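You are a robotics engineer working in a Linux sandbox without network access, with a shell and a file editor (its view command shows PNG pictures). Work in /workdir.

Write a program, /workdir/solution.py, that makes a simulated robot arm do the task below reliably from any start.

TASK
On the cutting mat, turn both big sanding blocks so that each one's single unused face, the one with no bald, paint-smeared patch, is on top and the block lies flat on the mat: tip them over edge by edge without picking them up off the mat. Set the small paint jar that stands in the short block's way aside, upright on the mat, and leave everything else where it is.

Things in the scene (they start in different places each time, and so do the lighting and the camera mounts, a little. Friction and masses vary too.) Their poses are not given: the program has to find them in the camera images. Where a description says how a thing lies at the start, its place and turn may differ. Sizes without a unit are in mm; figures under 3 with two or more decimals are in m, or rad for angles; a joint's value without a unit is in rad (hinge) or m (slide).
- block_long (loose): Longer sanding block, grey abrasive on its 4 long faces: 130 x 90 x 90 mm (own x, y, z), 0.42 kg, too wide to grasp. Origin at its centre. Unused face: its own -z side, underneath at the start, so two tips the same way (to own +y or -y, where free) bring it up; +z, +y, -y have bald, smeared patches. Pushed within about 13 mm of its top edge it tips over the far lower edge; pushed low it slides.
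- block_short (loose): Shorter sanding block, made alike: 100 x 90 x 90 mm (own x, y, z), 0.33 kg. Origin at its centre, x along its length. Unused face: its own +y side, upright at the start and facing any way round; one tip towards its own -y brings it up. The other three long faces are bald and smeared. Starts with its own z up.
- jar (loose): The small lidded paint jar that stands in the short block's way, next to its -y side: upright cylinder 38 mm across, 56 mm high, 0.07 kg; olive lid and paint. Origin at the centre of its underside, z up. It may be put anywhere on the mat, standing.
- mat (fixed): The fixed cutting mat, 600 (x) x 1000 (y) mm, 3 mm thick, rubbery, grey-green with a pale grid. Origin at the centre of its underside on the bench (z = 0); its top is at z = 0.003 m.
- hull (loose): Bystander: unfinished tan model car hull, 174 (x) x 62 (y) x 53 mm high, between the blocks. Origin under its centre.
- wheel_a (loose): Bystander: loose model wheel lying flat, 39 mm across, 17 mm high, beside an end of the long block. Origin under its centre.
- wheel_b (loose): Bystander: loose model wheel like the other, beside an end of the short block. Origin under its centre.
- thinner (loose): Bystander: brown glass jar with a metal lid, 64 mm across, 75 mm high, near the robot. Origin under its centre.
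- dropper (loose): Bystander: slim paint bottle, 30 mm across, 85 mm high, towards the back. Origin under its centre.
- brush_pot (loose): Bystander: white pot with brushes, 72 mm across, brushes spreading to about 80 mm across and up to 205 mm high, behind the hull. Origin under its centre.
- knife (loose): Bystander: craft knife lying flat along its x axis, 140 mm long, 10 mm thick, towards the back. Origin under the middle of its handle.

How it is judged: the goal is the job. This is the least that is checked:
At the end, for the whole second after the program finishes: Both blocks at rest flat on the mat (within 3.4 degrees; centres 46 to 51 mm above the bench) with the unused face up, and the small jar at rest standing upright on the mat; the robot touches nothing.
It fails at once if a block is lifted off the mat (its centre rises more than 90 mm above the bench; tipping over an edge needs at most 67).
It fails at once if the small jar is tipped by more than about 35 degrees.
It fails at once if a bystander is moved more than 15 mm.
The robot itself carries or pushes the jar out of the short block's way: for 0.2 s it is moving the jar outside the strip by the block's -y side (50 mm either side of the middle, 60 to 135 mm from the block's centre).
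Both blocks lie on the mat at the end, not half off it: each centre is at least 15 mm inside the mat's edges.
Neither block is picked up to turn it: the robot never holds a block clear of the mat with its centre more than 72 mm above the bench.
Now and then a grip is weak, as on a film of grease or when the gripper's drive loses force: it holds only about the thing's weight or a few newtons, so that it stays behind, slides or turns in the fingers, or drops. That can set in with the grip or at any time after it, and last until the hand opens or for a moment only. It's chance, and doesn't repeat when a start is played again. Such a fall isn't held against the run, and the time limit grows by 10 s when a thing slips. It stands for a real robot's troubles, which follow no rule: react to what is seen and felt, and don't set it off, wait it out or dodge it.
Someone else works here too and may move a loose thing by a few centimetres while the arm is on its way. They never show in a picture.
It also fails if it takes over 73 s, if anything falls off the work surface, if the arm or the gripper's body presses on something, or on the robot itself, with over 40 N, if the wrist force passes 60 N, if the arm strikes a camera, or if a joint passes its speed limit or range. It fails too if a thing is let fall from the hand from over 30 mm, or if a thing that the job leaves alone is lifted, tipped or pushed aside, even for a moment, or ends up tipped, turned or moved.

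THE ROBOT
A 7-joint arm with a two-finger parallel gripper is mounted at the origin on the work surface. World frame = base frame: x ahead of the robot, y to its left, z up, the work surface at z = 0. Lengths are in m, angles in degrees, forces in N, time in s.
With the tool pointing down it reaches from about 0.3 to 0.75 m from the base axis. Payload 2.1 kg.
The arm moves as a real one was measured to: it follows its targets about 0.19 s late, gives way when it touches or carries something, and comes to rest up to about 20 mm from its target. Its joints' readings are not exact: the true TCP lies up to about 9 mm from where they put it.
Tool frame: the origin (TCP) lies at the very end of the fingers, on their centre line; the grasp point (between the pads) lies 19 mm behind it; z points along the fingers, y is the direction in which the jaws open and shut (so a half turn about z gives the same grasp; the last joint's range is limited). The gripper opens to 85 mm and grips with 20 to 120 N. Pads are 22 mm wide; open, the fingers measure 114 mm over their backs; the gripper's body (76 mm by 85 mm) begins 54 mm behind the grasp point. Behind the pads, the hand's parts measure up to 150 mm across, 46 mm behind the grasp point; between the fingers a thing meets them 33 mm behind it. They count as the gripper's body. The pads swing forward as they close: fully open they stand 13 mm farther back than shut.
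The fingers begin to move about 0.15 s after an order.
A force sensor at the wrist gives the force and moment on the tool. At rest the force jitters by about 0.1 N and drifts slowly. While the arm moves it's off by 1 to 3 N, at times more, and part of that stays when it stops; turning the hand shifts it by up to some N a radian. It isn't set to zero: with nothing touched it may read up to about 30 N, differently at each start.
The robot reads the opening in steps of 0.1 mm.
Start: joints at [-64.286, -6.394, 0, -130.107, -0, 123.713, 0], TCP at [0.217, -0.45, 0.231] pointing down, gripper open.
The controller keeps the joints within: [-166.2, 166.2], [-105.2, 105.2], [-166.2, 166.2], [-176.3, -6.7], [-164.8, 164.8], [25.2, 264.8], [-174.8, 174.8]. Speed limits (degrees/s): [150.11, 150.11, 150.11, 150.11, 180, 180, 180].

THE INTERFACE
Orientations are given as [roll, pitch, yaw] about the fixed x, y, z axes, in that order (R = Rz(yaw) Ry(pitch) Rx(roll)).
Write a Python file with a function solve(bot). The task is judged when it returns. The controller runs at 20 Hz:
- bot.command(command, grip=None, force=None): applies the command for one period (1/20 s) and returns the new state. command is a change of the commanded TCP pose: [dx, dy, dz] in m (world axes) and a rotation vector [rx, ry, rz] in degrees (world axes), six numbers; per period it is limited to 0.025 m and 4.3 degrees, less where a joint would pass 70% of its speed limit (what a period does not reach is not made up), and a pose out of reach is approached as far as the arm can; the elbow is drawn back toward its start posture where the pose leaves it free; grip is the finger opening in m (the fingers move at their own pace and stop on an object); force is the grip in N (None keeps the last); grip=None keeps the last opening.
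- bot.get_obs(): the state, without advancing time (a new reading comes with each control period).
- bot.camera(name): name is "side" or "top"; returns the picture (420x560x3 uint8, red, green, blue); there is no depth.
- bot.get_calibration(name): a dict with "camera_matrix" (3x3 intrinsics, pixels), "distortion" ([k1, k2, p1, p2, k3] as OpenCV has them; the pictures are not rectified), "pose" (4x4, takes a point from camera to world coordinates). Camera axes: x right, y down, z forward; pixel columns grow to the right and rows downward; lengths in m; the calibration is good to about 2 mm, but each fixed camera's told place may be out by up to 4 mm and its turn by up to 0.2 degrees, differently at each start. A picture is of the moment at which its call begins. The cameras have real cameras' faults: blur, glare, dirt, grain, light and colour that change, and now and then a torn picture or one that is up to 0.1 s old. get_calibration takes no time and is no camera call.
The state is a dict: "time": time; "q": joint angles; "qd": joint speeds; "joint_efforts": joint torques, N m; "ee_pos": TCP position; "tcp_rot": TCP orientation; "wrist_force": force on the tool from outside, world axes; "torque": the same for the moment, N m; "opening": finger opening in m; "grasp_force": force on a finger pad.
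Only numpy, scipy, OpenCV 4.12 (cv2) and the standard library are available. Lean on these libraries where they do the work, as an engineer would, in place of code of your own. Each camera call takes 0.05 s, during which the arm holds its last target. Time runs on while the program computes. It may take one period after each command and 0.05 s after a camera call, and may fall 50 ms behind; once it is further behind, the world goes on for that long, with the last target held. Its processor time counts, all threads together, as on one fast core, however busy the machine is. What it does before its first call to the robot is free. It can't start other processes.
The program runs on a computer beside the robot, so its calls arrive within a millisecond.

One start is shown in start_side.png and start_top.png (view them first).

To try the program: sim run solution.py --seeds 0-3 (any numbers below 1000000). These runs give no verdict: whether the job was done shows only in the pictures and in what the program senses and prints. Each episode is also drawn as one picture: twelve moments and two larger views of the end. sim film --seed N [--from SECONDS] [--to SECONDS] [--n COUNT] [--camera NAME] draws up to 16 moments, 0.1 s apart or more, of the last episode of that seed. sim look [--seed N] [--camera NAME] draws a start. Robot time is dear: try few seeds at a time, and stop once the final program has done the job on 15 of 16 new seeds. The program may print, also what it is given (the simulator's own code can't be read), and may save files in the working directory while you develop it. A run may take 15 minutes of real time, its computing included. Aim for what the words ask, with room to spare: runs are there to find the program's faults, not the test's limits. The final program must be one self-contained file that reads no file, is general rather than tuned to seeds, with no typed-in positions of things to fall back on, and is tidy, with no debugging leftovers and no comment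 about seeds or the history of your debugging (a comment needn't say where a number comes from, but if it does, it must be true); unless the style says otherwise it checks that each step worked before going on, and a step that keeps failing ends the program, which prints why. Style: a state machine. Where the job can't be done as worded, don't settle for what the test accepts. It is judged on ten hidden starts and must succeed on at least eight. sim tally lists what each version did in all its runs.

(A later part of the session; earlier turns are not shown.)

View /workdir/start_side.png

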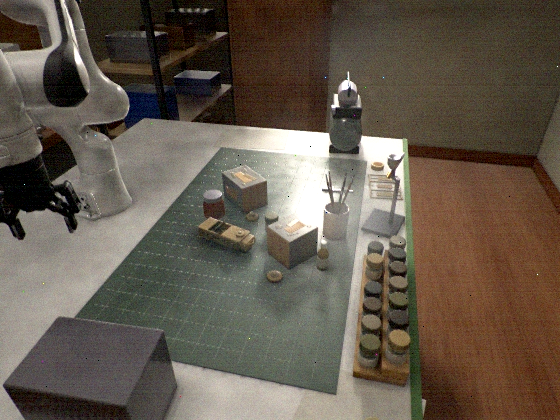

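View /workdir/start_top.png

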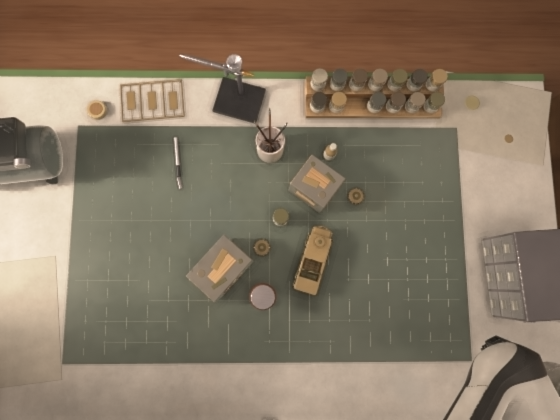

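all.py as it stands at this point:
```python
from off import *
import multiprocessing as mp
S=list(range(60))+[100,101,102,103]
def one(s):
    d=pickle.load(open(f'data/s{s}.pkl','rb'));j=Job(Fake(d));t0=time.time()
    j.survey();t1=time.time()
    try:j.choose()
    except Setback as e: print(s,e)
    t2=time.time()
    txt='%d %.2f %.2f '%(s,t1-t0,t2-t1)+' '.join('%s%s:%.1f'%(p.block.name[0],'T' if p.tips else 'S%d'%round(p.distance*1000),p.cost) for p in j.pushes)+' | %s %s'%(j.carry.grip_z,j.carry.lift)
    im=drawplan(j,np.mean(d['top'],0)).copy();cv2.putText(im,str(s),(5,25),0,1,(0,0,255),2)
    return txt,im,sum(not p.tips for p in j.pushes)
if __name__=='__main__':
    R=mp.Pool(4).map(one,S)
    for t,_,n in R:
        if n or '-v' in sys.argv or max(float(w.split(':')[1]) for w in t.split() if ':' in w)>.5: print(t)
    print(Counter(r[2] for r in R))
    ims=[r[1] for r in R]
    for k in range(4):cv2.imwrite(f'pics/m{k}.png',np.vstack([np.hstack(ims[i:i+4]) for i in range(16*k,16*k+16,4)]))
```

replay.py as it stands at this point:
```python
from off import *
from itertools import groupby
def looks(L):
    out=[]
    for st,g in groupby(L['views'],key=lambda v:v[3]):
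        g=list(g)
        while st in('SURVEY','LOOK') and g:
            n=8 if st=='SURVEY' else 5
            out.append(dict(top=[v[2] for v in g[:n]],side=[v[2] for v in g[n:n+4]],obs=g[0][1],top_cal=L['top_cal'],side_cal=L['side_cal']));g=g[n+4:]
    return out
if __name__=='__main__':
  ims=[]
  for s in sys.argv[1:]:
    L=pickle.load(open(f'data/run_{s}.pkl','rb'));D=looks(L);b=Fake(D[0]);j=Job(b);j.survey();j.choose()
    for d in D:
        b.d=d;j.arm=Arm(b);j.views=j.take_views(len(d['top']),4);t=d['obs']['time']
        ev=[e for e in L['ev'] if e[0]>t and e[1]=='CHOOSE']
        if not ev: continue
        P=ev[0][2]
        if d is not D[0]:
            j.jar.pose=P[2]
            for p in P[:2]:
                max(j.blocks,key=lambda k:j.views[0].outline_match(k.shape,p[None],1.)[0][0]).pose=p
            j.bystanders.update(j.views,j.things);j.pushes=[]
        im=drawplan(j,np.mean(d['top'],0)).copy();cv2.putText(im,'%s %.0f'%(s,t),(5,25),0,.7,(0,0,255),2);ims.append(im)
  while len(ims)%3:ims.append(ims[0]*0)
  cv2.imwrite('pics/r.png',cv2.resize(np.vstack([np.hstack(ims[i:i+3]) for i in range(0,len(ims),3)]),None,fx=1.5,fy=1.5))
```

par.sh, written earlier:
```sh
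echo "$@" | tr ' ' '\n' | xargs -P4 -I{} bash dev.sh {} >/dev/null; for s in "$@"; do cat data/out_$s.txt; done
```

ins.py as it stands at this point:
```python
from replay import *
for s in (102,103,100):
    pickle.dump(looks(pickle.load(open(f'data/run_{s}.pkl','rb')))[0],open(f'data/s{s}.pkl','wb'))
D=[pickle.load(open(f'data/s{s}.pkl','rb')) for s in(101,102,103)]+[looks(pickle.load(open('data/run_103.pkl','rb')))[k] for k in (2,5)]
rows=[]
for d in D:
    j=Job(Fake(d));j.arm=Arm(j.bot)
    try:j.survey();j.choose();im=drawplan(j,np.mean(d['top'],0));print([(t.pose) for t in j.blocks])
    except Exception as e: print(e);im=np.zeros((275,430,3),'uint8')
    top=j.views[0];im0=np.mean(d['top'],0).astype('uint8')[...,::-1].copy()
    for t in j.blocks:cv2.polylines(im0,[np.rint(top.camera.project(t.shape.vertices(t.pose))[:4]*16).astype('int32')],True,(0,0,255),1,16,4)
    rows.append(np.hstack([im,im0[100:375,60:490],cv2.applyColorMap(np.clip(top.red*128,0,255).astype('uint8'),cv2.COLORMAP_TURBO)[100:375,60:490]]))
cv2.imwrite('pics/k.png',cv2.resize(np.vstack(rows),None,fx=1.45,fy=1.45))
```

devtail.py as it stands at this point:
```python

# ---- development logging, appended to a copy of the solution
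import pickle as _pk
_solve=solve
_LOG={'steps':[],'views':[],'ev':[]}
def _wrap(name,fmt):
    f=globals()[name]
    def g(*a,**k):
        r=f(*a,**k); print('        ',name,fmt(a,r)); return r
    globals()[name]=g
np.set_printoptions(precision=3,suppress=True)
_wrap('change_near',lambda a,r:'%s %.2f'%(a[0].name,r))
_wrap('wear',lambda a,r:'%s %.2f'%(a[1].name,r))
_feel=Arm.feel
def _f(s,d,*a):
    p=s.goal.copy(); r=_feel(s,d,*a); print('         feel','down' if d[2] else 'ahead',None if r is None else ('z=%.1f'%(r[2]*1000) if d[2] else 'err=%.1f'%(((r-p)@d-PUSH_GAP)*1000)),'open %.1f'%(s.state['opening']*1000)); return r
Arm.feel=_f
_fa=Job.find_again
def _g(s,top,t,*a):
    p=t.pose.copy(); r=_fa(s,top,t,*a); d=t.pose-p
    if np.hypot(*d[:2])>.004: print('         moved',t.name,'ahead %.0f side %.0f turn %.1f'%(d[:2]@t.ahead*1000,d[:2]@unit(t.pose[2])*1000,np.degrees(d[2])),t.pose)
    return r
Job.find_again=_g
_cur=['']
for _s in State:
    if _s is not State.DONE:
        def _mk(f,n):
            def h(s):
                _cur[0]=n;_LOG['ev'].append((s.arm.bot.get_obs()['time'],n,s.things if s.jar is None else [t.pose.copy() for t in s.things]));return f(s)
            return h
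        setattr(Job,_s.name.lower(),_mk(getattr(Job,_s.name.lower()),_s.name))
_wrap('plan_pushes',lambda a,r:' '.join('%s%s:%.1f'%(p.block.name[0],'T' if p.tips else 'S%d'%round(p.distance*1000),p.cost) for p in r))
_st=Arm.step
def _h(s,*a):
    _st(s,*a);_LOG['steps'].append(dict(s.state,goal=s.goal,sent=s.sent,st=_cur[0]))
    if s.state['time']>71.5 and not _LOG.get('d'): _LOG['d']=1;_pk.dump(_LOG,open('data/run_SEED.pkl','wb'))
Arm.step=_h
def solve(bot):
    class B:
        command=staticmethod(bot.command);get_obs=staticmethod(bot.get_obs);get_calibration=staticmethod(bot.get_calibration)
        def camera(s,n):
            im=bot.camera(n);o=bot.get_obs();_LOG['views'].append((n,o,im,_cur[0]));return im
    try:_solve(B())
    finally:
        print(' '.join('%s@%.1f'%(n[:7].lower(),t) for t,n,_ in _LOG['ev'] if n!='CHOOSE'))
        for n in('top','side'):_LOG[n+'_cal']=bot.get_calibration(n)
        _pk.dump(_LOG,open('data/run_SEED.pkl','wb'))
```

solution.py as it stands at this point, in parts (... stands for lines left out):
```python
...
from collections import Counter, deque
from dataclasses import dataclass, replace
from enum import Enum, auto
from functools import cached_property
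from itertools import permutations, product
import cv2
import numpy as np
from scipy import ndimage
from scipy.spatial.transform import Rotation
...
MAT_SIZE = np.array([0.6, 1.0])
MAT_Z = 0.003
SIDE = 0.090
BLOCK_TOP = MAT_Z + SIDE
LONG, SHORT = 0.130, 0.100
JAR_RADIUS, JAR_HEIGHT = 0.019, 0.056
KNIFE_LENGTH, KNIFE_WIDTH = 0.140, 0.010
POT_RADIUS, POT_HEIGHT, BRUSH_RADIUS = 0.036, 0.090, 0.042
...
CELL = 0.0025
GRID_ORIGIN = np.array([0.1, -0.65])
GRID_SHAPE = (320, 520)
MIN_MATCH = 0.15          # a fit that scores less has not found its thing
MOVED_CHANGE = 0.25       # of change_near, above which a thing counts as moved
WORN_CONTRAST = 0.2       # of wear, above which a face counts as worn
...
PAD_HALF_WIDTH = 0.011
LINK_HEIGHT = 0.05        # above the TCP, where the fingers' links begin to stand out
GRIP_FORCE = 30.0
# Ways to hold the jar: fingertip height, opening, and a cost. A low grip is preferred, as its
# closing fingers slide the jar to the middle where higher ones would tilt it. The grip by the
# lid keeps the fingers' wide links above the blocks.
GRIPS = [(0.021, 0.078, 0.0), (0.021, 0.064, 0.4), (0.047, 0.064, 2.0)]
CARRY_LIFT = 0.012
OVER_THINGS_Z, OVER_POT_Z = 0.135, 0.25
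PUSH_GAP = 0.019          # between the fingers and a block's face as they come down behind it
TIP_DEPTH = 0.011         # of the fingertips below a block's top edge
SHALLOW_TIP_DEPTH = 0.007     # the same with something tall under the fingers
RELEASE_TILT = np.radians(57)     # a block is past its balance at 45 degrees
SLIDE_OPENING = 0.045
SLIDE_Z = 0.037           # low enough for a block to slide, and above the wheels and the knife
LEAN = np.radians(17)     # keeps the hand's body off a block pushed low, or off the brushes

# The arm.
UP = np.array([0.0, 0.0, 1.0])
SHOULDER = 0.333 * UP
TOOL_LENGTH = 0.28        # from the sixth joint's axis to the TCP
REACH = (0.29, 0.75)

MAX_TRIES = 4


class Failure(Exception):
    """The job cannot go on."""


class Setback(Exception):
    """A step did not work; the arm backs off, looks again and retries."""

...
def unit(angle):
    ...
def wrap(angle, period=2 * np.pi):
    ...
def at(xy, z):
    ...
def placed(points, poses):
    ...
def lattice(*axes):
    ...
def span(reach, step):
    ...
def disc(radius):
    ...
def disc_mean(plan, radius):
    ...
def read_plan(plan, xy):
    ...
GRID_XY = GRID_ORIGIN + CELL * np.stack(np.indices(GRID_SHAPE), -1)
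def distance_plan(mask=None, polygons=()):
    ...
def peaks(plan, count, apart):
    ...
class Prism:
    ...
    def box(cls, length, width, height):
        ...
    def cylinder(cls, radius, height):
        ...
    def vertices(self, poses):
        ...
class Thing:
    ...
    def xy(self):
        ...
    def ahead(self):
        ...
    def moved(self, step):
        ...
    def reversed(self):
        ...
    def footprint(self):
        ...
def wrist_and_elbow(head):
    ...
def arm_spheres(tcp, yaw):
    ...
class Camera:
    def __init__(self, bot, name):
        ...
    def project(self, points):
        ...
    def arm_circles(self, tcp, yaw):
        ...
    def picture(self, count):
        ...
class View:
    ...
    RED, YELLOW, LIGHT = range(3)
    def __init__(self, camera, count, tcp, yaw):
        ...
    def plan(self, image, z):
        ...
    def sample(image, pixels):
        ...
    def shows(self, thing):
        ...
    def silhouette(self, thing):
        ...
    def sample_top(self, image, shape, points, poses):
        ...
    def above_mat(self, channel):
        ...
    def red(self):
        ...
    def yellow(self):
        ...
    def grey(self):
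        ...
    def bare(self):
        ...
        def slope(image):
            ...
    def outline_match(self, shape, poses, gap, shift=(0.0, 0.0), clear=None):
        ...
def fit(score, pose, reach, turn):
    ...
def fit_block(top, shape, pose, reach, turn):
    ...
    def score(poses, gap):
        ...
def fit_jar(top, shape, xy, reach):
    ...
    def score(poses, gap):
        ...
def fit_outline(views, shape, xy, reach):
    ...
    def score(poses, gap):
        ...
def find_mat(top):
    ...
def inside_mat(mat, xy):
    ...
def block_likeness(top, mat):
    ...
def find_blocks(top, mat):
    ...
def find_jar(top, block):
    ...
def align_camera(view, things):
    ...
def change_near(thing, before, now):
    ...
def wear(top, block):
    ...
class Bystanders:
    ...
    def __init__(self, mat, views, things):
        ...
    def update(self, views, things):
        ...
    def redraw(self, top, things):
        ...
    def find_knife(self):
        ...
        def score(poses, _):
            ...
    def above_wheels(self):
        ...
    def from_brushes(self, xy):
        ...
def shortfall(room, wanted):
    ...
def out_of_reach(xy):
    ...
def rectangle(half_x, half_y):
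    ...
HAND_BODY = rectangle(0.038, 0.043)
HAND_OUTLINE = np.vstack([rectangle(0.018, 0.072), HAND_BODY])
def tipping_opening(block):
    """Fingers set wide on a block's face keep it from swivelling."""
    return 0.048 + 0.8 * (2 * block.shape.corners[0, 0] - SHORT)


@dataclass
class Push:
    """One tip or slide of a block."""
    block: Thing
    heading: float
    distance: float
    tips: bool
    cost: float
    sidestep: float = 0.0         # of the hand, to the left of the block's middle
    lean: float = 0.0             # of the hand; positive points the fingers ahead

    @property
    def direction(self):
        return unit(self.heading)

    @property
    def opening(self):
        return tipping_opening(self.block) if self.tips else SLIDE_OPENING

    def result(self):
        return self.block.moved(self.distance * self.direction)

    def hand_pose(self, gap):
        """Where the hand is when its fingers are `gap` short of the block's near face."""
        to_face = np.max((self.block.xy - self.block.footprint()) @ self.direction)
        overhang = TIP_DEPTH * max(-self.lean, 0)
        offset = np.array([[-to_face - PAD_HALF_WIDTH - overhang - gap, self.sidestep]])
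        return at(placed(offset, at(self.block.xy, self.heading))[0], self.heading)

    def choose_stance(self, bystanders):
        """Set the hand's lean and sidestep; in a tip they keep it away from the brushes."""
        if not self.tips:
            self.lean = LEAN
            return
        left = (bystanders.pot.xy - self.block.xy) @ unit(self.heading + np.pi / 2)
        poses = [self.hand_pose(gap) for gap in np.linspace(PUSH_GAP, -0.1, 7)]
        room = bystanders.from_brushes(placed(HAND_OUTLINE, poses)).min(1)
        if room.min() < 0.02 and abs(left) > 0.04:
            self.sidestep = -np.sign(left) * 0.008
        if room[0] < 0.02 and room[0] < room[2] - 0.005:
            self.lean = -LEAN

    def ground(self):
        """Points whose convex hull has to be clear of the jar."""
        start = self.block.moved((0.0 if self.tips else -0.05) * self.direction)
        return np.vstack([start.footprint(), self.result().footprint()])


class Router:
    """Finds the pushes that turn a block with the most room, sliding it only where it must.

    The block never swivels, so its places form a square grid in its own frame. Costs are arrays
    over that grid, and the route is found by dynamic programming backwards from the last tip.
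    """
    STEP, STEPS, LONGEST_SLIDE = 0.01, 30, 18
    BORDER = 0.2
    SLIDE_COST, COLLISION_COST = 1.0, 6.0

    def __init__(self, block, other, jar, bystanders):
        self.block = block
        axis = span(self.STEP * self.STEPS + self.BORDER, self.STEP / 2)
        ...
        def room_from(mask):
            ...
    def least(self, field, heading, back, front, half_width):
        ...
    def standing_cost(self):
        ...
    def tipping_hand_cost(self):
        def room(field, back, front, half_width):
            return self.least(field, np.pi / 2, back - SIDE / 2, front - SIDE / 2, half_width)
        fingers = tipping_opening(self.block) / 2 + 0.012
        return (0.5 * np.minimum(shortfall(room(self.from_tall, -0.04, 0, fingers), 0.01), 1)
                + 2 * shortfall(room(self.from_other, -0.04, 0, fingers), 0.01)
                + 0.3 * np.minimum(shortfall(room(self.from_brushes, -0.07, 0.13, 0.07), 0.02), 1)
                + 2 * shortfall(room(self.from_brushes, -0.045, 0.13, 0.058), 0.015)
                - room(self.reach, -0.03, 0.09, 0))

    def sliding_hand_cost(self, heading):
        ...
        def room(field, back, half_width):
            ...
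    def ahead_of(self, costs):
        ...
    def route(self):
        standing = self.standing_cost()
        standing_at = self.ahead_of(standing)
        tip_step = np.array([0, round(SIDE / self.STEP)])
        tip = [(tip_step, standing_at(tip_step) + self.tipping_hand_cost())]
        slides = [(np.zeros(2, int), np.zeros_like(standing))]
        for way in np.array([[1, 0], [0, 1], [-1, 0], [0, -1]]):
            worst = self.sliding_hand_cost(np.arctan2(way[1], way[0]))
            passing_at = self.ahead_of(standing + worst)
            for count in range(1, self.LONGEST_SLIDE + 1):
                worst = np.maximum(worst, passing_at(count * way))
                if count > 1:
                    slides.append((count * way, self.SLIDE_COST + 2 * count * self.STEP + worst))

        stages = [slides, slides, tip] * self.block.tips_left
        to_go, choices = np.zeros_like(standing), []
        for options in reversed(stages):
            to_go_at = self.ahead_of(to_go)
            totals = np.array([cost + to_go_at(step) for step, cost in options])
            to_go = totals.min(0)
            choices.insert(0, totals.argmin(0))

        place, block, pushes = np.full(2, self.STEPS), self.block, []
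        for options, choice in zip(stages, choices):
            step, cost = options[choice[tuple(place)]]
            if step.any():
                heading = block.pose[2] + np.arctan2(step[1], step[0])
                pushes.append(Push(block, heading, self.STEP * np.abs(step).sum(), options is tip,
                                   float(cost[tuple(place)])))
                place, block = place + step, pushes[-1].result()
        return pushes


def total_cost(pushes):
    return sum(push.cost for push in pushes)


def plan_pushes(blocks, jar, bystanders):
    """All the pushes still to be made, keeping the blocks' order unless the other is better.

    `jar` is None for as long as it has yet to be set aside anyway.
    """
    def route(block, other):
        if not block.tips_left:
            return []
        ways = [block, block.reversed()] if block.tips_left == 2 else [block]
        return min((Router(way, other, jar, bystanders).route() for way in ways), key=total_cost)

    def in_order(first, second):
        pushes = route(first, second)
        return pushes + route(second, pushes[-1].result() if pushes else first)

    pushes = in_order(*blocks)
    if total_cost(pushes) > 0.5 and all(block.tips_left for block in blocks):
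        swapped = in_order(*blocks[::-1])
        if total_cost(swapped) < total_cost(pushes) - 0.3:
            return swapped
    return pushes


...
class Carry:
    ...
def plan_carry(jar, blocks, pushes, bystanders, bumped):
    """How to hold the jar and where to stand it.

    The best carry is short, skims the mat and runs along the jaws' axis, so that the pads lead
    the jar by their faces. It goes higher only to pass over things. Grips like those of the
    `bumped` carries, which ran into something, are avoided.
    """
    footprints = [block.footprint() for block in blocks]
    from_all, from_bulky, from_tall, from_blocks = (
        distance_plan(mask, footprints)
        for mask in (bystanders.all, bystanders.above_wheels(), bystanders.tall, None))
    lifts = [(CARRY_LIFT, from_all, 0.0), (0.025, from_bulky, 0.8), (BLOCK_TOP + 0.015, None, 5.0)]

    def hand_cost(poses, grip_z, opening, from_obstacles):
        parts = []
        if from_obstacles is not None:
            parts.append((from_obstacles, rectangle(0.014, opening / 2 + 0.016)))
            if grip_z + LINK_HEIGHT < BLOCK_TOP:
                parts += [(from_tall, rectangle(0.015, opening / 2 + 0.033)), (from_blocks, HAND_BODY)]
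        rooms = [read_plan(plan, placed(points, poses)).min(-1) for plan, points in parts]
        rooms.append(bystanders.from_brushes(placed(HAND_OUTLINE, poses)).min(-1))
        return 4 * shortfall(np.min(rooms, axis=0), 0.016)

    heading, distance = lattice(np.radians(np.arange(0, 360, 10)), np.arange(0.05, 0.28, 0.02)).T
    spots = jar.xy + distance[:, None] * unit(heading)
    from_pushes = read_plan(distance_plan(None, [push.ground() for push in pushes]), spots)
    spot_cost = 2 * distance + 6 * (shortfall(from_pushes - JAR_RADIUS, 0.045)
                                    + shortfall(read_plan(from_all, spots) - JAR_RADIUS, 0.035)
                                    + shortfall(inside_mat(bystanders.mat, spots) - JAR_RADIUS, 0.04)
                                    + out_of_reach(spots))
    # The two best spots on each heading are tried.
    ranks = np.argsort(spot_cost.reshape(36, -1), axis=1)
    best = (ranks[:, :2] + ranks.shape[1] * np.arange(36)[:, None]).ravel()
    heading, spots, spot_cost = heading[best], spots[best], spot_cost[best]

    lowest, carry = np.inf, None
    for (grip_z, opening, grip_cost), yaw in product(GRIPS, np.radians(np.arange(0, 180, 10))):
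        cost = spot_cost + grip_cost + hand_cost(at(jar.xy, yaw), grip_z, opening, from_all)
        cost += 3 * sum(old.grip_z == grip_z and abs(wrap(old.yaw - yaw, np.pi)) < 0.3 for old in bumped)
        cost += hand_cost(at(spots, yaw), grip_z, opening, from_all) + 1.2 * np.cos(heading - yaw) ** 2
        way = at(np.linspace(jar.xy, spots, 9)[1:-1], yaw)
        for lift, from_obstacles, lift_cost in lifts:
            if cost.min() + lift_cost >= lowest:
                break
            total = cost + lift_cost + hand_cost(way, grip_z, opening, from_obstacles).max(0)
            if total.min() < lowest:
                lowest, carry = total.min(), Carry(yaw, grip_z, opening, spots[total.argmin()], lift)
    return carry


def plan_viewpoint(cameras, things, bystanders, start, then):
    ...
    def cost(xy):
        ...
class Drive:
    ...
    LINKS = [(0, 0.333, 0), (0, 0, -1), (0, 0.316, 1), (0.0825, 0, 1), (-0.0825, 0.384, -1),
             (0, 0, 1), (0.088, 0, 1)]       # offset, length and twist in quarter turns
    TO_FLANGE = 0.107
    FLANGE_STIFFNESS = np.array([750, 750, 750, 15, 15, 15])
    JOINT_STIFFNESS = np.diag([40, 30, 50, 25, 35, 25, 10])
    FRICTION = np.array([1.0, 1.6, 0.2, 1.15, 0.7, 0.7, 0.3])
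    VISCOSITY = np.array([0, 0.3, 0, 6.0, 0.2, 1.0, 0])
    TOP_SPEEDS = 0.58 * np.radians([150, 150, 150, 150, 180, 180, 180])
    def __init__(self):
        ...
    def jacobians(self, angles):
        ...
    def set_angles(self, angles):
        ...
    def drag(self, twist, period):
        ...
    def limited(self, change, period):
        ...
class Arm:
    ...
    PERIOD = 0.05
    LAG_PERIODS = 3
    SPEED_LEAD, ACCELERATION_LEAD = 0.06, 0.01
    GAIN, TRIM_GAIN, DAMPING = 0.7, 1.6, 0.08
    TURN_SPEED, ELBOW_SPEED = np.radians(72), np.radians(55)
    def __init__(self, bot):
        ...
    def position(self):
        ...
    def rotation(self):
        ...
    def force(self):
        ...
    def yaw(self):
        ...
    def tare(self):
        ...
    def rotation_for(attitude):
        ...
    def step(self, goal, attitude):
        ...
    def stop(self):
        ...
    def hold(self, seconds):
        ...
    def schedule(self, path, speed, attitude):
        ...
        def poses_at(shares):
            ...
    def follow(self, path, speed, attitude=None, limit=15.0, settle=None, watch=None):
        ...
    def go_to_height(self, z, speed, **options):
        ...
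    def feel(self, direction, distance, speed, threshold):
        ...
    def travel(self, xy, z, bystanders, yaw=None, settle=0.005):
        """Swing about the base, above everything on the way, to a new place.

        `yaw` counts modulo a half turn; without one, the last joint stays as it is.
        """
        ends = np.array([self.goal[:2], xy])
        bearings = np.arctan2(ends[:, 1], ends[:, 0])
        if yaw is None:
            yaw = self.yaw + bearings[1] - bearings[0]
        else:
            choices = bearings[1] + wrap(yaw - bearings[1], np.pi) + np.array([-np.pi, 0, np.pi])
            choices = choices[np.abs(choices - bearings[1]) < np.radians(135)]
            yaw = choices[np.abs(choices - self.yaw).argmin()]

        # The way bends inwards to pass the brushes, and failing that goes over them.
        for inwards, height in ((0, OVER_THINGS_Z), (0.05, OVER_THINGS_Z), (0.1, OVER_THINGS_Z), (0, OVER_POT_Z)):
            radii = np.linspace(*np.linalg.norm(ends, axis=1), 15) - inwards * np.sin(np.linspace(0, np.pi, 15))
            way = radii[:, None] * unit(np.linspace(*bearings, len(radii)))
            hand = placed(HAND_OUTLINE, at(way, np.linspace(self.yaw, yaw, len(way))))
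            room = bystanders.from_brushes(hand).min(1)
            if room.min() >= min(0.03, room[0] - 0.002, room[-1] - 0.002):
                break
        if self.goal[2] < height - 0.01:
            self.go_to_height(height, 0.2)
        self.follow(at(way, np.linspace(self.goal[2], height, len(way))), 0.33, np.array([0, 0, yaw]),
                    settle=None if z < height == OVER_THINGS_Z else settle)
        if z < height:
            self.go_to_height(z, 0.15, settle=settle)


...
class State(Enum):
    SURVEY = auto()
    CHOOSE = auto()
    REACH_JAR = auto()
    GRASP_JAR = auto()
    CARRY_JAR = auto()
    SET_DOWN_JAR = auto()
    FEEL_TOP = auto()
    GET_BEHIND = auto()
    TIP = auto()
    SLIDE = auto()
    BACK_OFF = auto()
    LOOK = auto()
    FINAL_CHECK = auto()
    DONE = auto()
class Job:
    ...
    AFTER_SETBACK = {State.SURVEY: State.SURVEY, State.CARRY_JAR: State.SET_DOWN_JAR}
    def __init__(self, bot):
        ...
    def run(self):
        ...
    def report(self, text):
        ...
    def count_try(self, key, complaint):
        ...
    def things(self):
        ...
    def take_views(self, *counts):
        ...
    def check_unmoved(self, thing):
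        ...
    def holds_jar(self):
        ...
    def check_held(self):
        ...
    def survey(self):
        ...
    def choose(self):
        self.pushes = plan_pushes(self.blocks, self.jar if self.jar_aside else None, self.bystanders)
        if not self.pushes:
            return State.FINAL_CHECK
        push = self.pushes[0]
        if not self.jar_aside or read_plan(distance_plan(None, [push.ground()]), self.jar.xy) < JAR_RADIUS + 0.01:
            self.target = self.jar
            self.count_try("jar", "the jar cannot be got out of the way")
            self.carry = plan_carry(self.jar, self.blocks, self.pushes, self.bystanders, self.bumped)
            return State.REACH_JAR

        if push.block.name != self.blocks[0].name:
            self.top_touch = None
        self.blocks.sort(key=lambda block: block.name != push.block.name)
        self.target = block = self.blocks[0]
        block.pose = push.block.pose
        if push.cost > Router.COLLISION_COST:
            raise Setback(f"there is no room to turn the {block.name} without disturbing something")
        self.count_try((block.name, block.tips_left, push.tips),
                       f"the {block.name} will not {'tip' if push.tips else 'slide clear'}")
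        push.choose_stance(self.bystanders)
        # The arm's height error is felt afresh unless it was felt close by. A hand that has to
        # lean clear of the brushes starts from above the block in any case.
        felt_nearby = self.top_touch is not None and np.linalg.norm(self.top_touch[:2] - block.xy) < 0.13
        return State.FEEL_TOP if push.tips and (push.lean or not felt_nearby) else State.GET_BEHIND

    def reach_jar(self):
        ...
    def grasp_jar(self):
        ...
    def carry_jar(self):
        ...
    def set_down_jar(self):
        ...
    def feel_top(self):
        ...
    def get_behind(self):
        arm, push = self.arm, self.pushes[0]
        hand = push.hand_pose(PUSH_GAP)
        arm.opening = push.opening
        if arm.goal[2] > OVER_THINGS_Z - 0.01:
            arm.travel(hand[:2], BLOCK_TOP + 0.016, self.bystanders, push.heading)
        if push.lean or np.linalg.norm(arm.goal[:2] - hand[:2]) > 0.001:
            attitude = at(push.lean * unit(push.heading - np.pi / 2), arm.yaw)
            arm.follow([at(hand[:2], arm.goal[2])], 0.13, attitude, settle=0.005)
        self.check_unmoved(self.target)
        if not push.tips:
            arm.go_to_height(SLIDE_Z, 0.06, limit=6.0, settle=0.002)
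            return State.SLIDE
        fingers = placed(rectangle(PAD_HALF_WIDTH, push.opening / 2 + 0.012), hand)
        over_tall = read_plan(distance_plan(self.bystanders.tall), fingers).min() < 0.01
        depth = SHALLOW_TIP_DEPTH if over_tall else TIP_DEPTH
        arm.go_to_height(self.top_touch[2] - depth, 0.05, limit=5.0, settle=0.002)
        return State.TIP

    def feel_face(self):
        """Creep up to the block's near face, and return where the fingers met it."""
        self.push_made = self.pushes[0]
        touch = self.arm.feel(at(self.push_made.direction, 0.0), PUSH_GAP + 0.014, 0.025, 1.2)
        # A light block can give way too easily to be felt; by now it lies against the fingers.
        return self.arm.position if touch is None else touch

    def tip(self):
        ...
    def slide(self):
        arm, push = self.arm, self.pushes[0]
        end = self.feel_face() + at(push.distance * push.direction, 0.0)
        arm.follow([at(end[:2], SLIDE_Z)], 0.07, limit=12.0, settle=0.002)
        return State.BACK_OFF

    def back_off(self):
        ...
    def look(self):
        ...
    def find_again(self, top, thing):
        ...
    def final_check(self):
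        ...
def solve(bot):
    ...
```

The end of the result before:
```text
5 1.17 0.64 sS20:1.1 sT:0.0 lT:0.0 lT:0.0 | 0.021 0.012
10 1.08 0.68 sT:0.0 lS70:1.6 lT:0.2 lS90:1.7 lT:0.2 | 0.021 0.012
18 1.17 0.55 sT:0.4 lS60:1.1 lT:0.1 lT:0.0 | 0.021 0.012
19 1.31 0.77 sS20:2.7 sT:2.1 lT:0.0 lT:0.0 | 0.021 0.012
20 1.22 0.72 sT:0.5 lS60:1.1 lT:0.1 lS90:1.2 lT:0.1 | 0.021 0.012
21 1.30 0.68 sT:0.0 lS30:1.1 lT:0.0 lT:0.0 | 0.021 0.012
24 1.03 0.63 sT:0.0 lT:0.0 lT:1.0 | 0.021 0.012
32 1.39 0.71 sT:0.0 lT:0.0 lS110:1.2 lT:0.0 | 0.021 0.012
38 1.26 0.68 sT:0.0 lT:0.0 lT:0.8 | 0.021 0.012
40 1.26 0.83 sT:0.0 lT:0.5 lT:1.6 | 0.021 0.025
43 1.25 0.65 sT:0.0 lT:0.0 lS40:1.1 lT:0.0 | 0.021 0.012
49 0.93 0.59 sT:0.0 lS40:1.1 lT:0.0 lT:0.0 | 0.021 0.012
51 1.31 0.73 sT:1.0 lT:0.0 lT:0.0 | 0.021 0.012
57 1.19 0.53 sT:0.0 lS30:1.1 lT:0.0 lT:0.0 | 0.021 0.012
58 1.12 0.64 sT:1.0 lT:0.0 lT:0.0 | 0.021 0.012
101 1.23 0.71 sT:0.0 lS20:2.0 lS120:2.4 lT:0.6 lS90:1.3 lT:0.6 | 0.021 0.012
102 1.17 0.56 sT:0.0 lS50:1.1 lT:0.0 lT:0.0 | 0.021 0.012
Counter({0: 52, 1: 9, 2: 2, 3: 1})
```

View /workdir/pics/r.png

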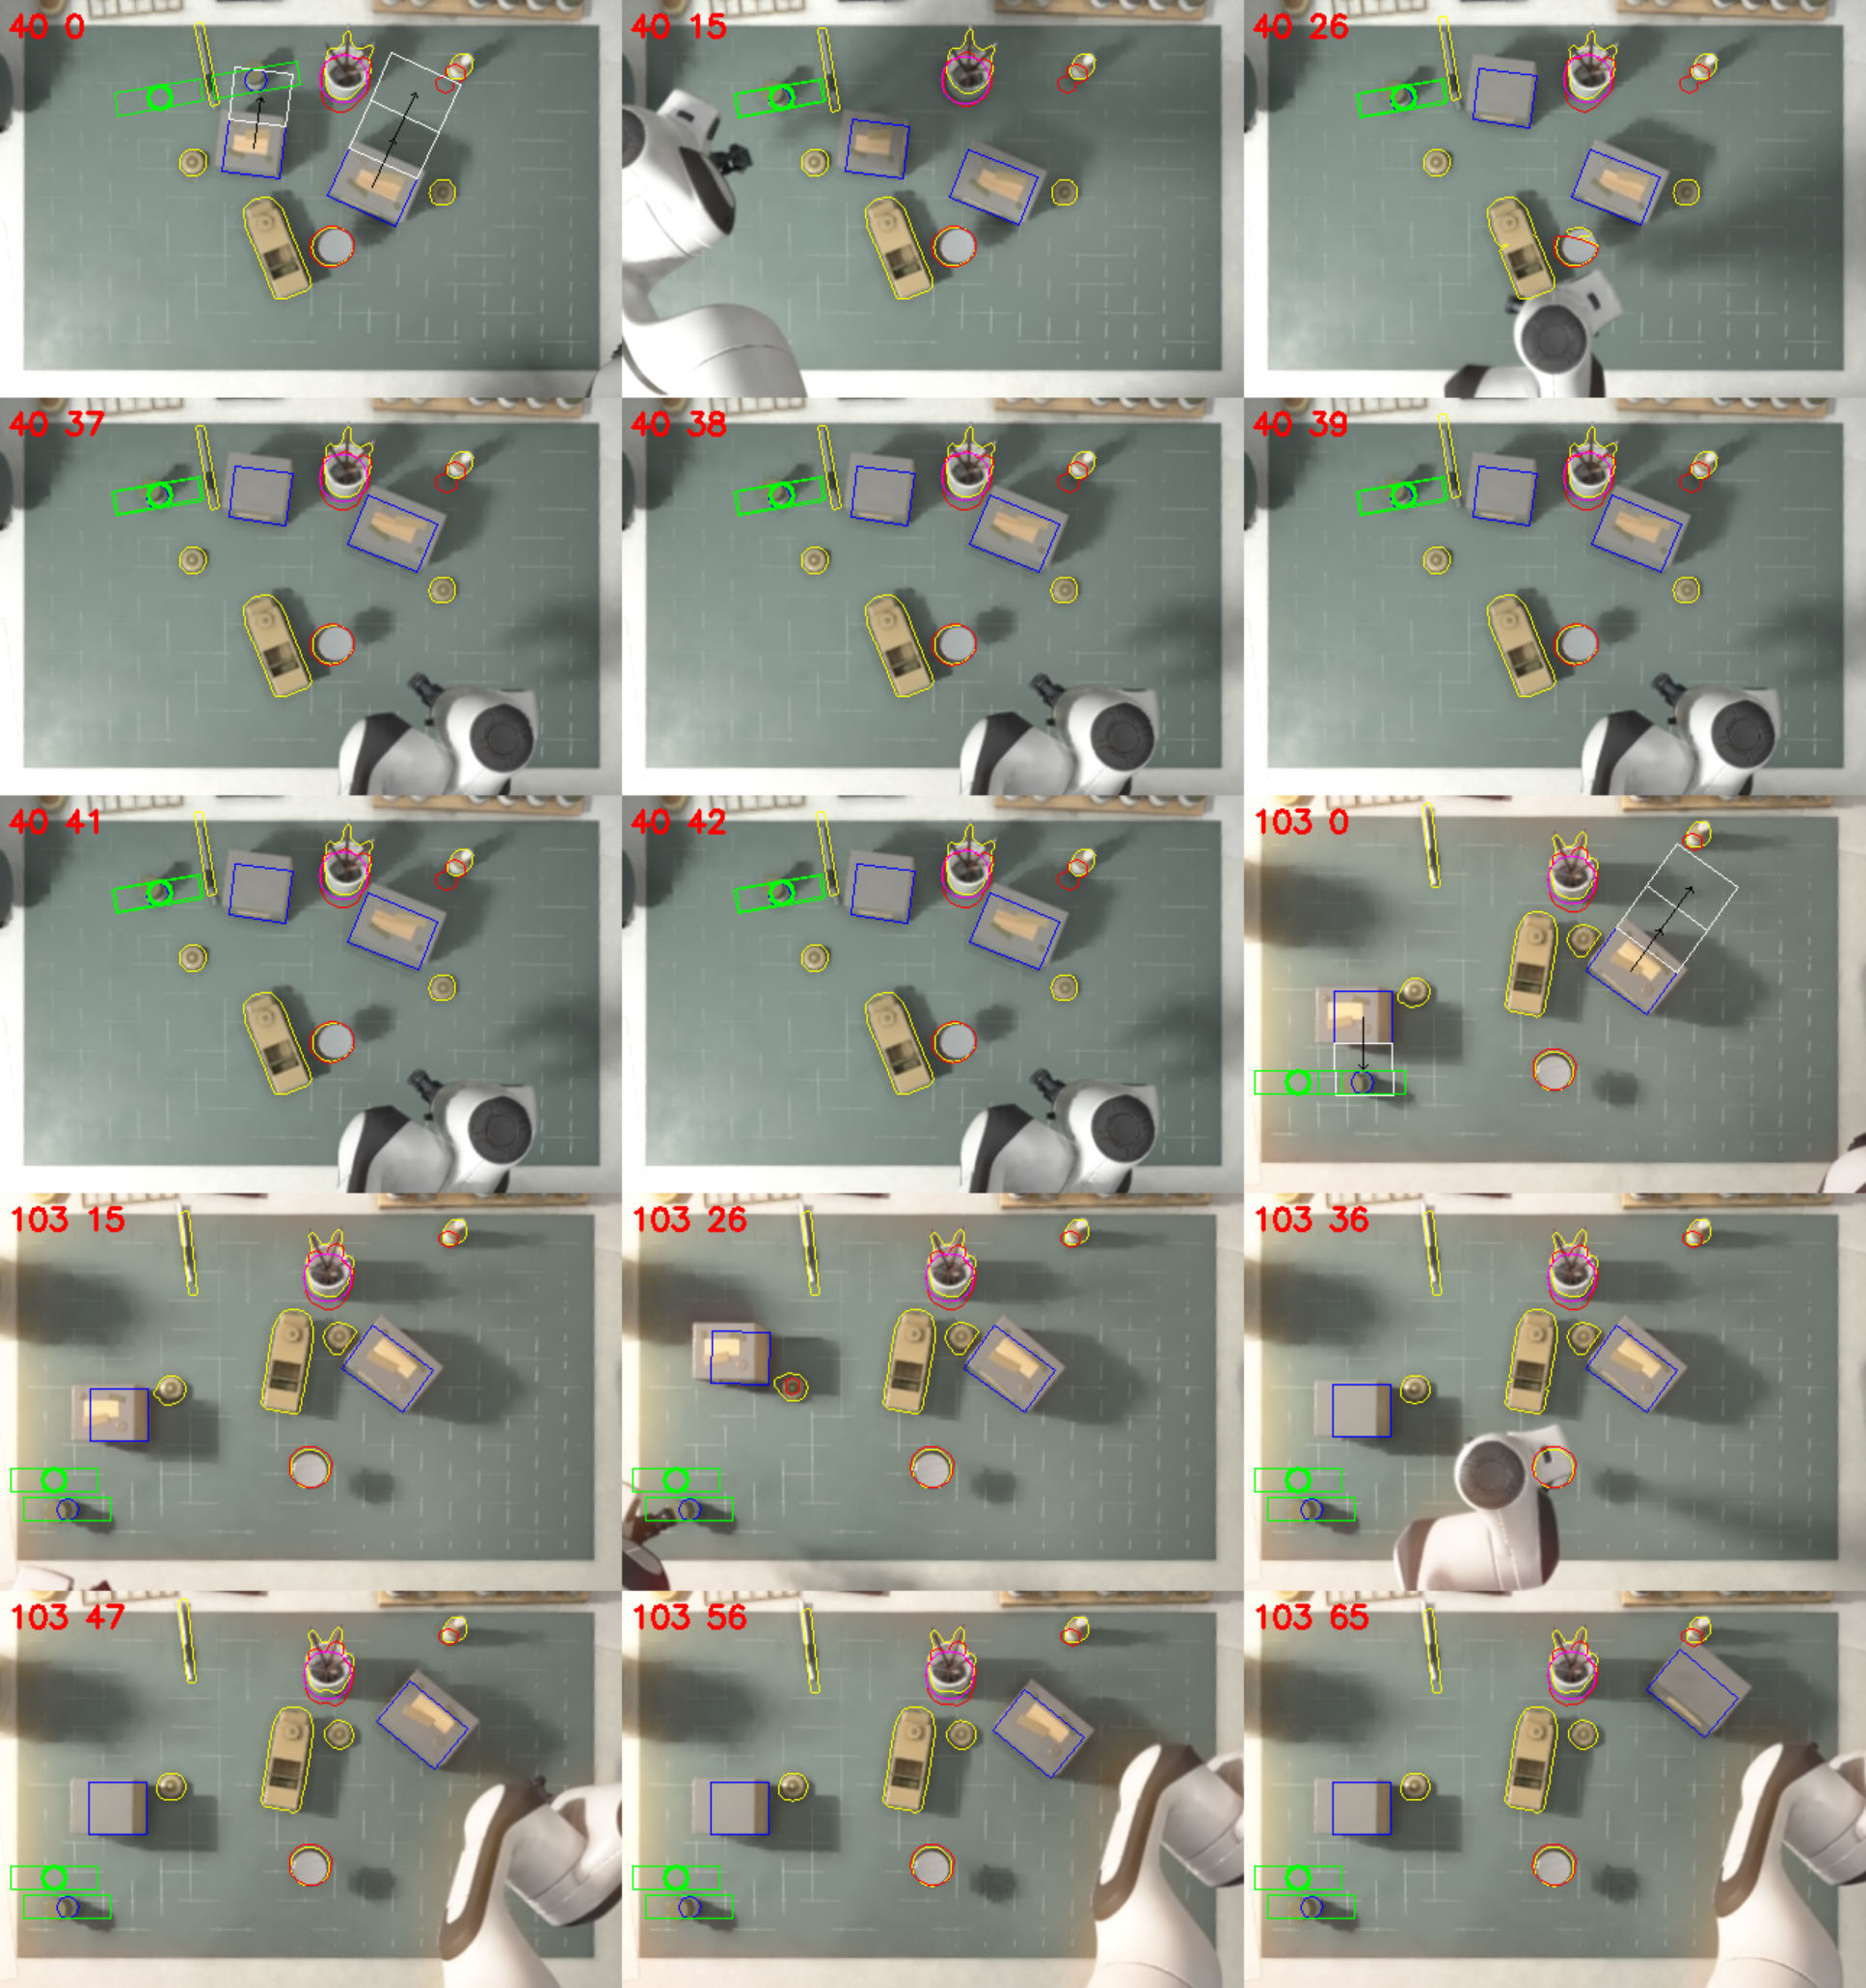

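```bash
cd /workdir && python3 - <<'E'
exec(open('ed.py').read())
rep('''    STEP, STEPS, LONGEST_SLIDE = 0.01, 30, 18
    BORDER = 0.2
    SLIDE_COST, COLLISION_COST = 1.0, 6.0

    def __init__(self, block, other, jar, bystanders):
        self.block = block
''','''    STEP, STEPS, LONGEST_SLIDE = TIP_TRAVEL / 10, 32, 18
    BORDER = 24 * STEP
    COLLISION_COST = 6.0

    def __init__(self, block, other, jar, bystanders, slide_cost):
        self.block, self.slide_cost = block, slide_cost
''')
rep("round(SIDE / self.STEP)","round(TIP_TRAVEL / self.STEP)")
rep("self.SLIDE_COST + 2","self.slide_cost + 2")
rep("def plan_pushes(blocks, jar, bystanders):","def plan_pushes(blocks, jar, bystanders, slide_cost):")
rep("Router(way, other, jar, bystanders).route()","Router(way, other, jar, bystanders, slide_cost).route()")
rep("PUSH_GAP = 0.019 ","PUSH_GAP = 0.021 ")
rep('''SLIDE_OPENING = 0.045
''','''TIP_TRAVEL = SIDE + 0.005         # a block skids a little as it goes over
SLIDE_OPENING = 0.045
''')
rep('''MAX_TRIES = 4
''','''MAX_TRIES = 4
TIME_LIMIT = 73.0
JAR_TIME, PUSH_TIME = 12.0, 9.0       # what setting the jar aside and one push take, roughly
''')
rep('''    sidestep: float = 0.0 ''','''    gap: float = PUSH_GAP
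    sidestep: float = 0.0 ''')
rep("np.linspace(PUSH_GAP, -0.1, 7)","np.linspace(self.gap, -0.1, 7)")
rep('''        self.pushes = plan_pushes(self.blocks, self.jar if self.jar_aside else None, self.bystanders)
''','''        # When time is short, a tighter fit is accepted to save a slide.
        time_left = TIME_LIMIT - self.arm.state["time"] - (0 if self.jar_aside else JAR_TIME)
        for slide_cost in (1.0, 3.0):
            self.pushes = plan_pushes(self.blocks, self.jar if self.jar_aside else None,
                                      self.bystanders, slide_cost)
            if len(self.pushes) * PUSH_TIME < time_left:
                break
''')
rep('''        push.choose_stance(self.bystanders)
''','''        push.gap += 0.006 * self.tries[State.GET_BEHIND]
        push.choose_stance(self.bystanders)
''')
between('''        hand = push.hand_pose(PUSH_GAP)''','''        self.check_unmoved(self.target)''','''        hand, hover = push.hand_pose(push.gap), arm.goal[2]
        arm.opening = push.opening
        if hover > OVER_THINGS_Z - 0.01:
            hover = BLOCK_TOP + 0.016
            arm.travel(hand[:2], OVER_THINGS_Z, self.bystanders, push.heading, settle=None)
        attitude = at(push.lean * unit(push.heading - np.pi / 2), arm.yaw)
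        arm.follow([at(hand[:2], hover)], 0.14, attitude, settle=0.005)
''')
rep('''        self.push_made = self.pushes[0]
        touch = self.arm.feel(at(self.push_made.direction, 0.0), PUSH_GAP + 0.014, 0.025, 1.2)''','''        self.push_made = push = self.pushes[0]
        touch = self.arm.feel(at(push.direction, 0.0), push.gap + 0.016, 0.025, 1.2)''')
rep("len(way))), 0.33,","len(way))), 0.38,")
rep("arm.go_to_height(SLIDE_Z, 0.06,","arm.go_to_height(SLIDE_Z, 0.07,")
rep("SLIDE_Z)], 0.07,","SLIDE_Z)], 0.08,")
rep("room(self.from_tall, -0.04, 0, fingers)","room(self.from_tall, -0.043, 0, fingers)")
rep("room(self.from_other, -0.04, 0, fingers)","room(self.from_other, -0.043, 0, fingers)")
save()
E
python3 all.py
cat > mv.py <<'E'
from replay import *
np.set_printoptions(precision=3,suppress=True)
for s in (0,1,2,8,11,18,19,20,25,34,40,100,102,103):
    try:L=pickle.load(open(f'data/run_{s}.pkl','rb'));D=looks(L);b=Fake(D[0]);j=Job(b);j.survey()
    except Exception as e: print(s,e);continue
    prev=None;out=[]
    for d in D:
        b.d=d;j.arm=Arm(b);v=j.take_views(len(d['top']),4);t=d['obs']['time']
        ev=[e for e in L['ev'] if e[0]>t and e[1]=='CHOOSE']
        if not ev: continue
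        P=ev[0][2];j.jar.pose=P[2]
        for p in P[:2]: max(j.blocks,key=lambda k:v[0].outline_match(k.shape,p[None],1.)[0][0]).pose=p
        T=[replace(k) for k in j.things]
        if prev:
            for a,c in zip(prev[1],T):
                m=np.linalg.norm(a.xy-c.xy);ch=change_near(a,prev[0][1],v[1])
                if m>.01 or ch>.2: out.append('%s %.0f:%.2f'%(a.name[0],m*1000,ch))
        prev=v,T
    print(s,out)
E
python3 mv.py
```

```text
5 0.99 0.68 sS28:1.1 sT:0.0 lT:0.0 lT:0.0 | 0.021 0.012
10 1.23 0.70 sT:0.0 lS66:1.5 lT:1.0 lS95:1.5 lT:1.0 | 0.021 0.012
18 1.23 0.63 sT:1.0 lS66:1.2 lT:0.1 lT:0.0 | 0.021 0.012
19 0.89 0.61 sS19:2.7 sT:2.4 lT:0.0 lT:0.2 | 0.021 0.012
20 1.33 0.77 sT:0.5 lS85:1.2 lT:0.5 lS66:1.1 lT:0.5 | 0.021 0.012
21 1.22 0.57 sT:0.0 lS28:1.1 lT:0.0 lT:0.0 | 0.021 0.012
24 1.19 0.70 sT:0.0 lS28:1.1 lT:0.0 lT:0.0 | 0.021 0.012
32 0.99 0.46 sT:0.0 lT:0.0 lS57:1.3 lT:0.0 | 0.021 0.012
38 1.36 0.76 sT:0.0 lT:0.0 lS28:1.1 lT:0.0 | 0.021 0.012
40 1.25 0.84 sT:0.0 lS28:2.3 lT:0.5 lT:0.2 | 0.021 0.025
43 0.87 0.44 sT:0.0 lT:0.0 lS48:1.1 lT:0.0 | 0.021 0.012
44 0.93 0.61 sT:0.0 lT:0.0 lT:0.6 | 0.021 0.012
49 1.31 0.68 sT:0.0 lS48:1.1 lT:0.0 lT:0.0 | 0.021 0.012
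51 1.33 0.72 sT:1.5 lT:0.0 lT:0.0 | 0.021 0.012
57 1.23 0.71 sT:0.0 lS38:1.1 lT:0.0 lT:0.0 | 0.021 0.012
58 1.27 0.76 sS19:1.1 sT:0.0 lT:0.0 lT:0.0 | 0.021 0.012
101 1.19 0.87 sT:0.0 lS19:2.3 lS124:2.6 lT:0.6 lS95:1.3 lT:0.6 | 0.021 0.012
102 1.32 0.72 sT:0.0 lS57:1.1 lT:0.0 lT:0.0 | 0.021 0.012
103 1.35 0.68 sT:0.0 lS19:1.1 lT:0.0 lT:0.0 | 0.021 0.012
Counter({0: 47, 1: 14, 2: 2, 3: 1})
0 ['j 141:0.57', 's 89:0.54', 'l 91:0.74', 'l 92:0.61']
1 ['j 131:0.41', 's 93:0.58', 'l 88:0.58', 'l 88:0.60']
2 ['j 105:0.47', 's 89:0.59', 'j 2:0.30', 'l 90:0.58', 'l 93:0.74']
8 ['j 115:0.62', 's 93:0.58', 'j 0:0.26', 'l 90:0.60', 'l 91:0.55']
11 ['j 115:0.68', 's 99:0.63', 'j 0:0.26', 'l 94:0.52', 'l 93:0.57']
18 ['j 156:0.74', 's 90:0.49', 'j 2:0.45', 'l 59:0.63', 'l 92:0.39', 'l 91:0.57']
19 ['j 133:0.05', 's 22:0.36', 's 92:0.45', 'j 2:0.24', 'l 89:0.49', 'l 91:0.54']
20 ['j 107:0.59', 's 96:0.58', 'j 1:0.43', 'l 58:0.77', 'l 93:0.54', 'l 99:0.55', 'l 93:0.59']
25 ['j 125:0.55', 's 97:0.62', 'j 2:0.23', 'l 88:0.58', 'l 93:0.56']
34 ['j 123:0.50', 's 91:0.60', 'j 6:0.29', 'l 94:0.55', 'l 95:0.63']
40 ['j 174:0.38', 's 89:0.41', 'j 1:0.26', 'l 95:0.60']
100 ['j 108:0.75', 's 89:0.57', 'j 3:0.38', 'l 93:0.60', 'l 87:0.56']
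102 ['j 119:0.84', 's 93:0.58', 'j 0:0.20', 'l 49:0.63', 'l 95:0.48', 'l 92:0.56']
103 ['j 101:0.72', 's 99:0.63', 's 92:0.47', 'j 0:0.22', 'l 94:0.45', 'l 19:0.63', 'l 89:0.59']
```

```bash
cd /workdir && python3 - <<'E'
exec(open('ed.py').read())
rep('''    from_pushes = read_plan(distance_plan(None, [push.ground() for push in pushes]), spots)
''','''    ways = [push.ground() for push in pushes]
    ways += [block.moved(TIP_TRAVEL * block.ahead).footprint() for block in blocks if block.tips_left == 1]
    from_pushes = read_plan(distance_plan(None, ways), spots)
''')
save()
t=open('devtail.py').read()
t=t.replace("_LOG['views'].append((n,o,im,_cur[0]))","_LOG['views'].append((n,o,cv2.imencode('.jpg',im,[1,97,cv2.IMWRITE_JPEG_SAMPLING_FACTOR,cv2.IMWRITE_JPEG_SAMPLING_FACTOR_444])[1],_cur[0]))").replace("-PUSH_GAP)","-a[0]+.016)")
open('devtail.py','w').write(t)
t=open('replay.py').read()
t=t.replace("        g=list(g)\n","        g=[(a,b,c if c.ndim==3 else cv2.imdecode(c,1),d) for a,b,c,d in g]\n")
open('replay.py','w').write(t)
E
bash par.sh 40 101 200 201
```

```text
seed 40: ran (53.62 s, 1.97 s of it while the program computed)
  peaks (forces smoothed over 0.04 s; joint_speed as a share of its limit): {'wrist_N': 10.8, 'joint_speed': 0.46}
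  printed:
             plan_pushes sT:0.0 lS28:2.1 lT:0.5 lT:0.1
             change_near jar 0.10
             feel down z=20.1 open 37.5
             moved jar ahead 3 side -3 turn 0.0 [0.665 0.265 0.   ]
             plan_pushes sT:0.0 lS19:1.4 lS28:1.4 lT:0.9 lT:0.0
             feel down z=92.0 open 48.0
             change_near short block 0.05
             feel ahead err=8.5 open 48.0
     26.0 s  the short block went over
             moved short block ahead 90 side -2 turn -0.7 [0.669 0.086 4.594]
             plan_pushes lS19:1.4 lS28:1.4 lT:0.9 lT:0.0
             change_near long block 0.09
             feel ahead err=3.7 open 45.0
     35.3 s  the long block slid 17 mm
             moved long block ahead 2 side 17 turn 1.4 [ 0.508 -0.123  4.367]
             plan_pushes lT:0.5 lS28:1.6 lT:0.1
             feel down z=85.9 open 72.0
             change_near long block 0.08
             feel ahead err=9.3 open 72.0
     46.6 s  the long block went over
             moved long block ahead 98 side -1 turn -0.7 [ 0.6   -0.157  4.355]
             plan_pushes lT:13.5
     46.8 s  CHOOSE: there is no room to turn the long block without disturbing something
             plan_pushes lT:13.9
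     48.1 s  CHOOSE: there is no room to turn the long block without disturbing something
             plan_pushes lT:13.9
     49.5 s  CHOOSE: there is no room to turn the long block without disturbing something
             plan_pushes lT:13.5
     50.9 s  CHOOSE: there is no room to turn the long block without disturbing something
             plan_pushes lT:13.9
     52.3 s  CHOOSE: there is no room to turn the long block without disturbing something
    Stopped: CHOOSE keeps failing: there is no room to turn the long block without disturbing something
    survey@0.0 reach_j@1.2 grasp_j@7.3 carry_j@8.5 set_dow@11.0 back_of@12.2 look@13.7 feel_to@15.3 get_beh@18.2 tip@20.1 back_of@23.4 look@23.8 get_beh@26.1 slide@30.9 back_of@32.6 look@33.9 feel_to@35.5 get_beh@39.5 tip@41.4 back_of@44.6 look@45.0 back_of@46.8 look@47.0 back_of@48.1 look@48.4 back_of@49.5 look@49.7 back_of@50.9 look@51.1
seed 40 drawn, picture: /workdir/pics/film_82_40.png
1 run
seed 101: stopped at 73.00 s: out of time (73.0 s, 1.64 s of it while the program computed)
  peaks (forces smoothed over 0.04 s; joint_speed as a share of its limit): {'wrist_N': 8.8, 'joint_speed': 0.6}
  printed:
             plan_pushes sT:0.0 lS19:2.3 lS124:2.6 lT:0.6 lS95:1.3 lT:0.6
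             change_near jar 0.11
             feel down z=19.2 open 37.4
             moved long block ahead -5 side -1 turn -4.2 [ 0.54  -0.129  1.1  ]
             moved jar ahead -3 side 3 turn 0.0 [0.582 0.042 0.   ]
             plan_pushes sT:0.0 lS19:3.4 lS124:2.5 lT:0.8 lS38:1.1 lT:0.8
             feel down z=91.9 open 48.0
             change_near short block 0.10
             feel ahead err=6.7 open 48.0
     24.8 s  the short block went over
             moved short block ahead 99 side -3 turn -2.0 [0.681 0.112 3.719]
             moved long block ahead 5 side 2 turn 4.0 [ 0.536 -0.125  1.17 ]
             plan_pushes lS114:1.2 lT:0.5 lS57:1.1 lT:0.1
             change_near long block 0.05
             feel ahead err=5.6 open 45.0
     35.1 s  the long block slid 115 mm
             moved long block ahead -115 side 4 turn -0.7 [ 0.643 -0.168  1.158]
             plan_pushes lT:0.5 lS57:1.4 lT:0.1
             feel down z=86.6 open 72.0
             change_near long block 0.07
             feel ahead err=-2.4 open 72.0
     46.1 s  the long block went over
             moved long block ahead 103 side 1 turn 0.0 [ 0.549 -0.126  1.158]
             plan_pushes lS19:3.0 lS66:1.2 lT:0.2
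             change_near long block 0.08
             feel ahead err=9.5 open 45.0
     55.8 s  the long block slid 19 mm
             moved long block ahead -1 side -19 turn -0.7 [ 0.542 -0.144  1.146]
             plan_pushes lS57:1.1 lT:0.1
             plan_pushes lS57:3.1 lT:0.1
             change_near long block 0.04
             feel ahead err=2.2 open 45.0
     65.3 s  the long block slid 54 mm
             moved long block ahead -54 side 1 turn -1.4 [ 0.591 -0.166  1.122]
             plan_pushes lT:0.1
             plan_pushes lT:0.1
             change_near long block 0.08
             feel ahead err=-4.2 open 72.0
    survey@0.0 reach_j@1.1 grasp_j@7.1 carry_j@8.3 set_dow@10.2 back_of@11.0 look@12.5 feel_to@14.4 get_beh@17.1 tip@19.1 back_of@22.3 look@22.7 get_beh@24.9 slide@29.2 back_of@32.2 look@33.4 feel_to@35.3 get_beh@38.6 tip@41.2 back_of@44.1 look@44.5 get_beh@46.3 slide@50.9 back_of@52.9 look@54.1 get_beh@55.9 slide@60.5 back_of@62.6 look@63.8 get_beh@65.4 tip@68.5 back_of@71.3 look@71.7
seed 101 drawn, picture: /workdir/pics/film_81_101.png
1 run
seed 200: ran (42.23 s, 1.08 s of it while the program computed)
  peaks (forces smoothed over 0.04 s; joint_speed as a share of its limit): {'wrist_N': 11.93, 'joint_speed': 0.38}
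  printed:
             plan_pushes sT:0.0 lT:0.0 lT:0.0
             change_near jar 0.13
             feel down z=17.2 open 37.4
             plan_pushes sT:0.0 lT:0.0 lT:0.0
             feel down z=90.9 open 48.0
             change_near short block 0.09
             feel ahead err=2.1 open 48.0
     21.5 s  the short block went over
             moved short block ahead 92 side 1 turn 0.0 [ 0.43  -0.298  3.37 ]
             plan_pushes lT:0.0 lT:0.0
             feel down z=85.3 open 72.0
             change_near long block 0.10
             feel ahead err=-4.2 open 72.0
     32.8 s  the long block went over
             moved long block ahead 94 side 0 turn -0.7 [0.352 0.264 0.611]
             plan_pushes lT:0.0
             change_near long block 0.08
             feel ahead err=-5.3 open 72.0
     40.8 s  the long block went over
             moved long block ahead 95 side -3 turn -2.7 [0.299 0.343 0.564]
             plan_pushes 
             wear long block 0.01
             wear short block 0.00
     40.9 s  both unused faces are up and the jar stands aside
    survey@0.0 reach_j@1.1 grasp_j@4.6 carry_j@5.8 set_dow@7.7 back_of@8.5 look@10.0 feel_to@11.7 get_beh@14.6 tip@16.5 back_of@19.6 look@19.9 feel_to@21.6 get_beh@25.5 tip@28.1 back_of@30.9 look@31.3 get_beh@33.0 tip@35.9 back_of@38.6 look@39.0 final_c@40.9
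seed 200 drawn, picture: /workdir/pics/film_83_200.png
1 run
seed 201: ran (41.41 s, 1.26 s of it while the program computed)
  peaks (forces smoothed over 0.04 s; joint_speed as a share of its limit): {'wrist_N': 12.32, 'joint_speed': 0.44}
  printed:
             plan_pushes sT:0.0 lT:0.5 lT:0.0
             change_near jar 0.18
             feel down z=20.1 open 37.4
             plan_pushes sT:0.0 lT:0.5 lT:0.0
             feel down z=91.3 open 48.0
             change_near short block 0.12
             feel ahead err=8.8 open 48.0
     22.0 s  the short block went over
             moved short block ahead 98 side 2 turn 0.7 [ 0.506 -0.241  3.119]
             plan_pushes lT:0.5 lT:0.0
             feel down z=85.4 open 72.0
             change_near long block 0.06
             feel ahead err=-5.9 open 72.0
     32.1 s  the long block went over
             moved long block ahead 104 side -1 turn -0.7 [0.393 0.248 0.251]
             plan_pushes lT:0.0
             change_near long block 0.06
             feel ahead err=-3.8 open 72.0
     40.0 s  the long block went over
             moved long block ahead 99 side -0 turn -0.7 [0.37  0.343 0.239]
             plan_pushes 
             wear long block 0.01
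             wear short block 0.00
     40.1 s  both unused faces are up and the jar stands aside
    survey@0.0 reach_j@1.1 grasp_j@5.0 carry_j@6.2 set_dow@7.8 back_of@8.6 look@10.1 feel_to@11.9 get_beh@14.7 tip@16.7 back_of@20.0 look@20.3 feel_to@22.3 get_beh@25.6 tip@27.5 back_of@30.2 look@30.6 get_beh@32.2 tip@35.3 back_of@38.1 look@38.5 final_c@40.1
seed 201 drawn, picture: /workdir/pics/film_84_201.png
1 run
```

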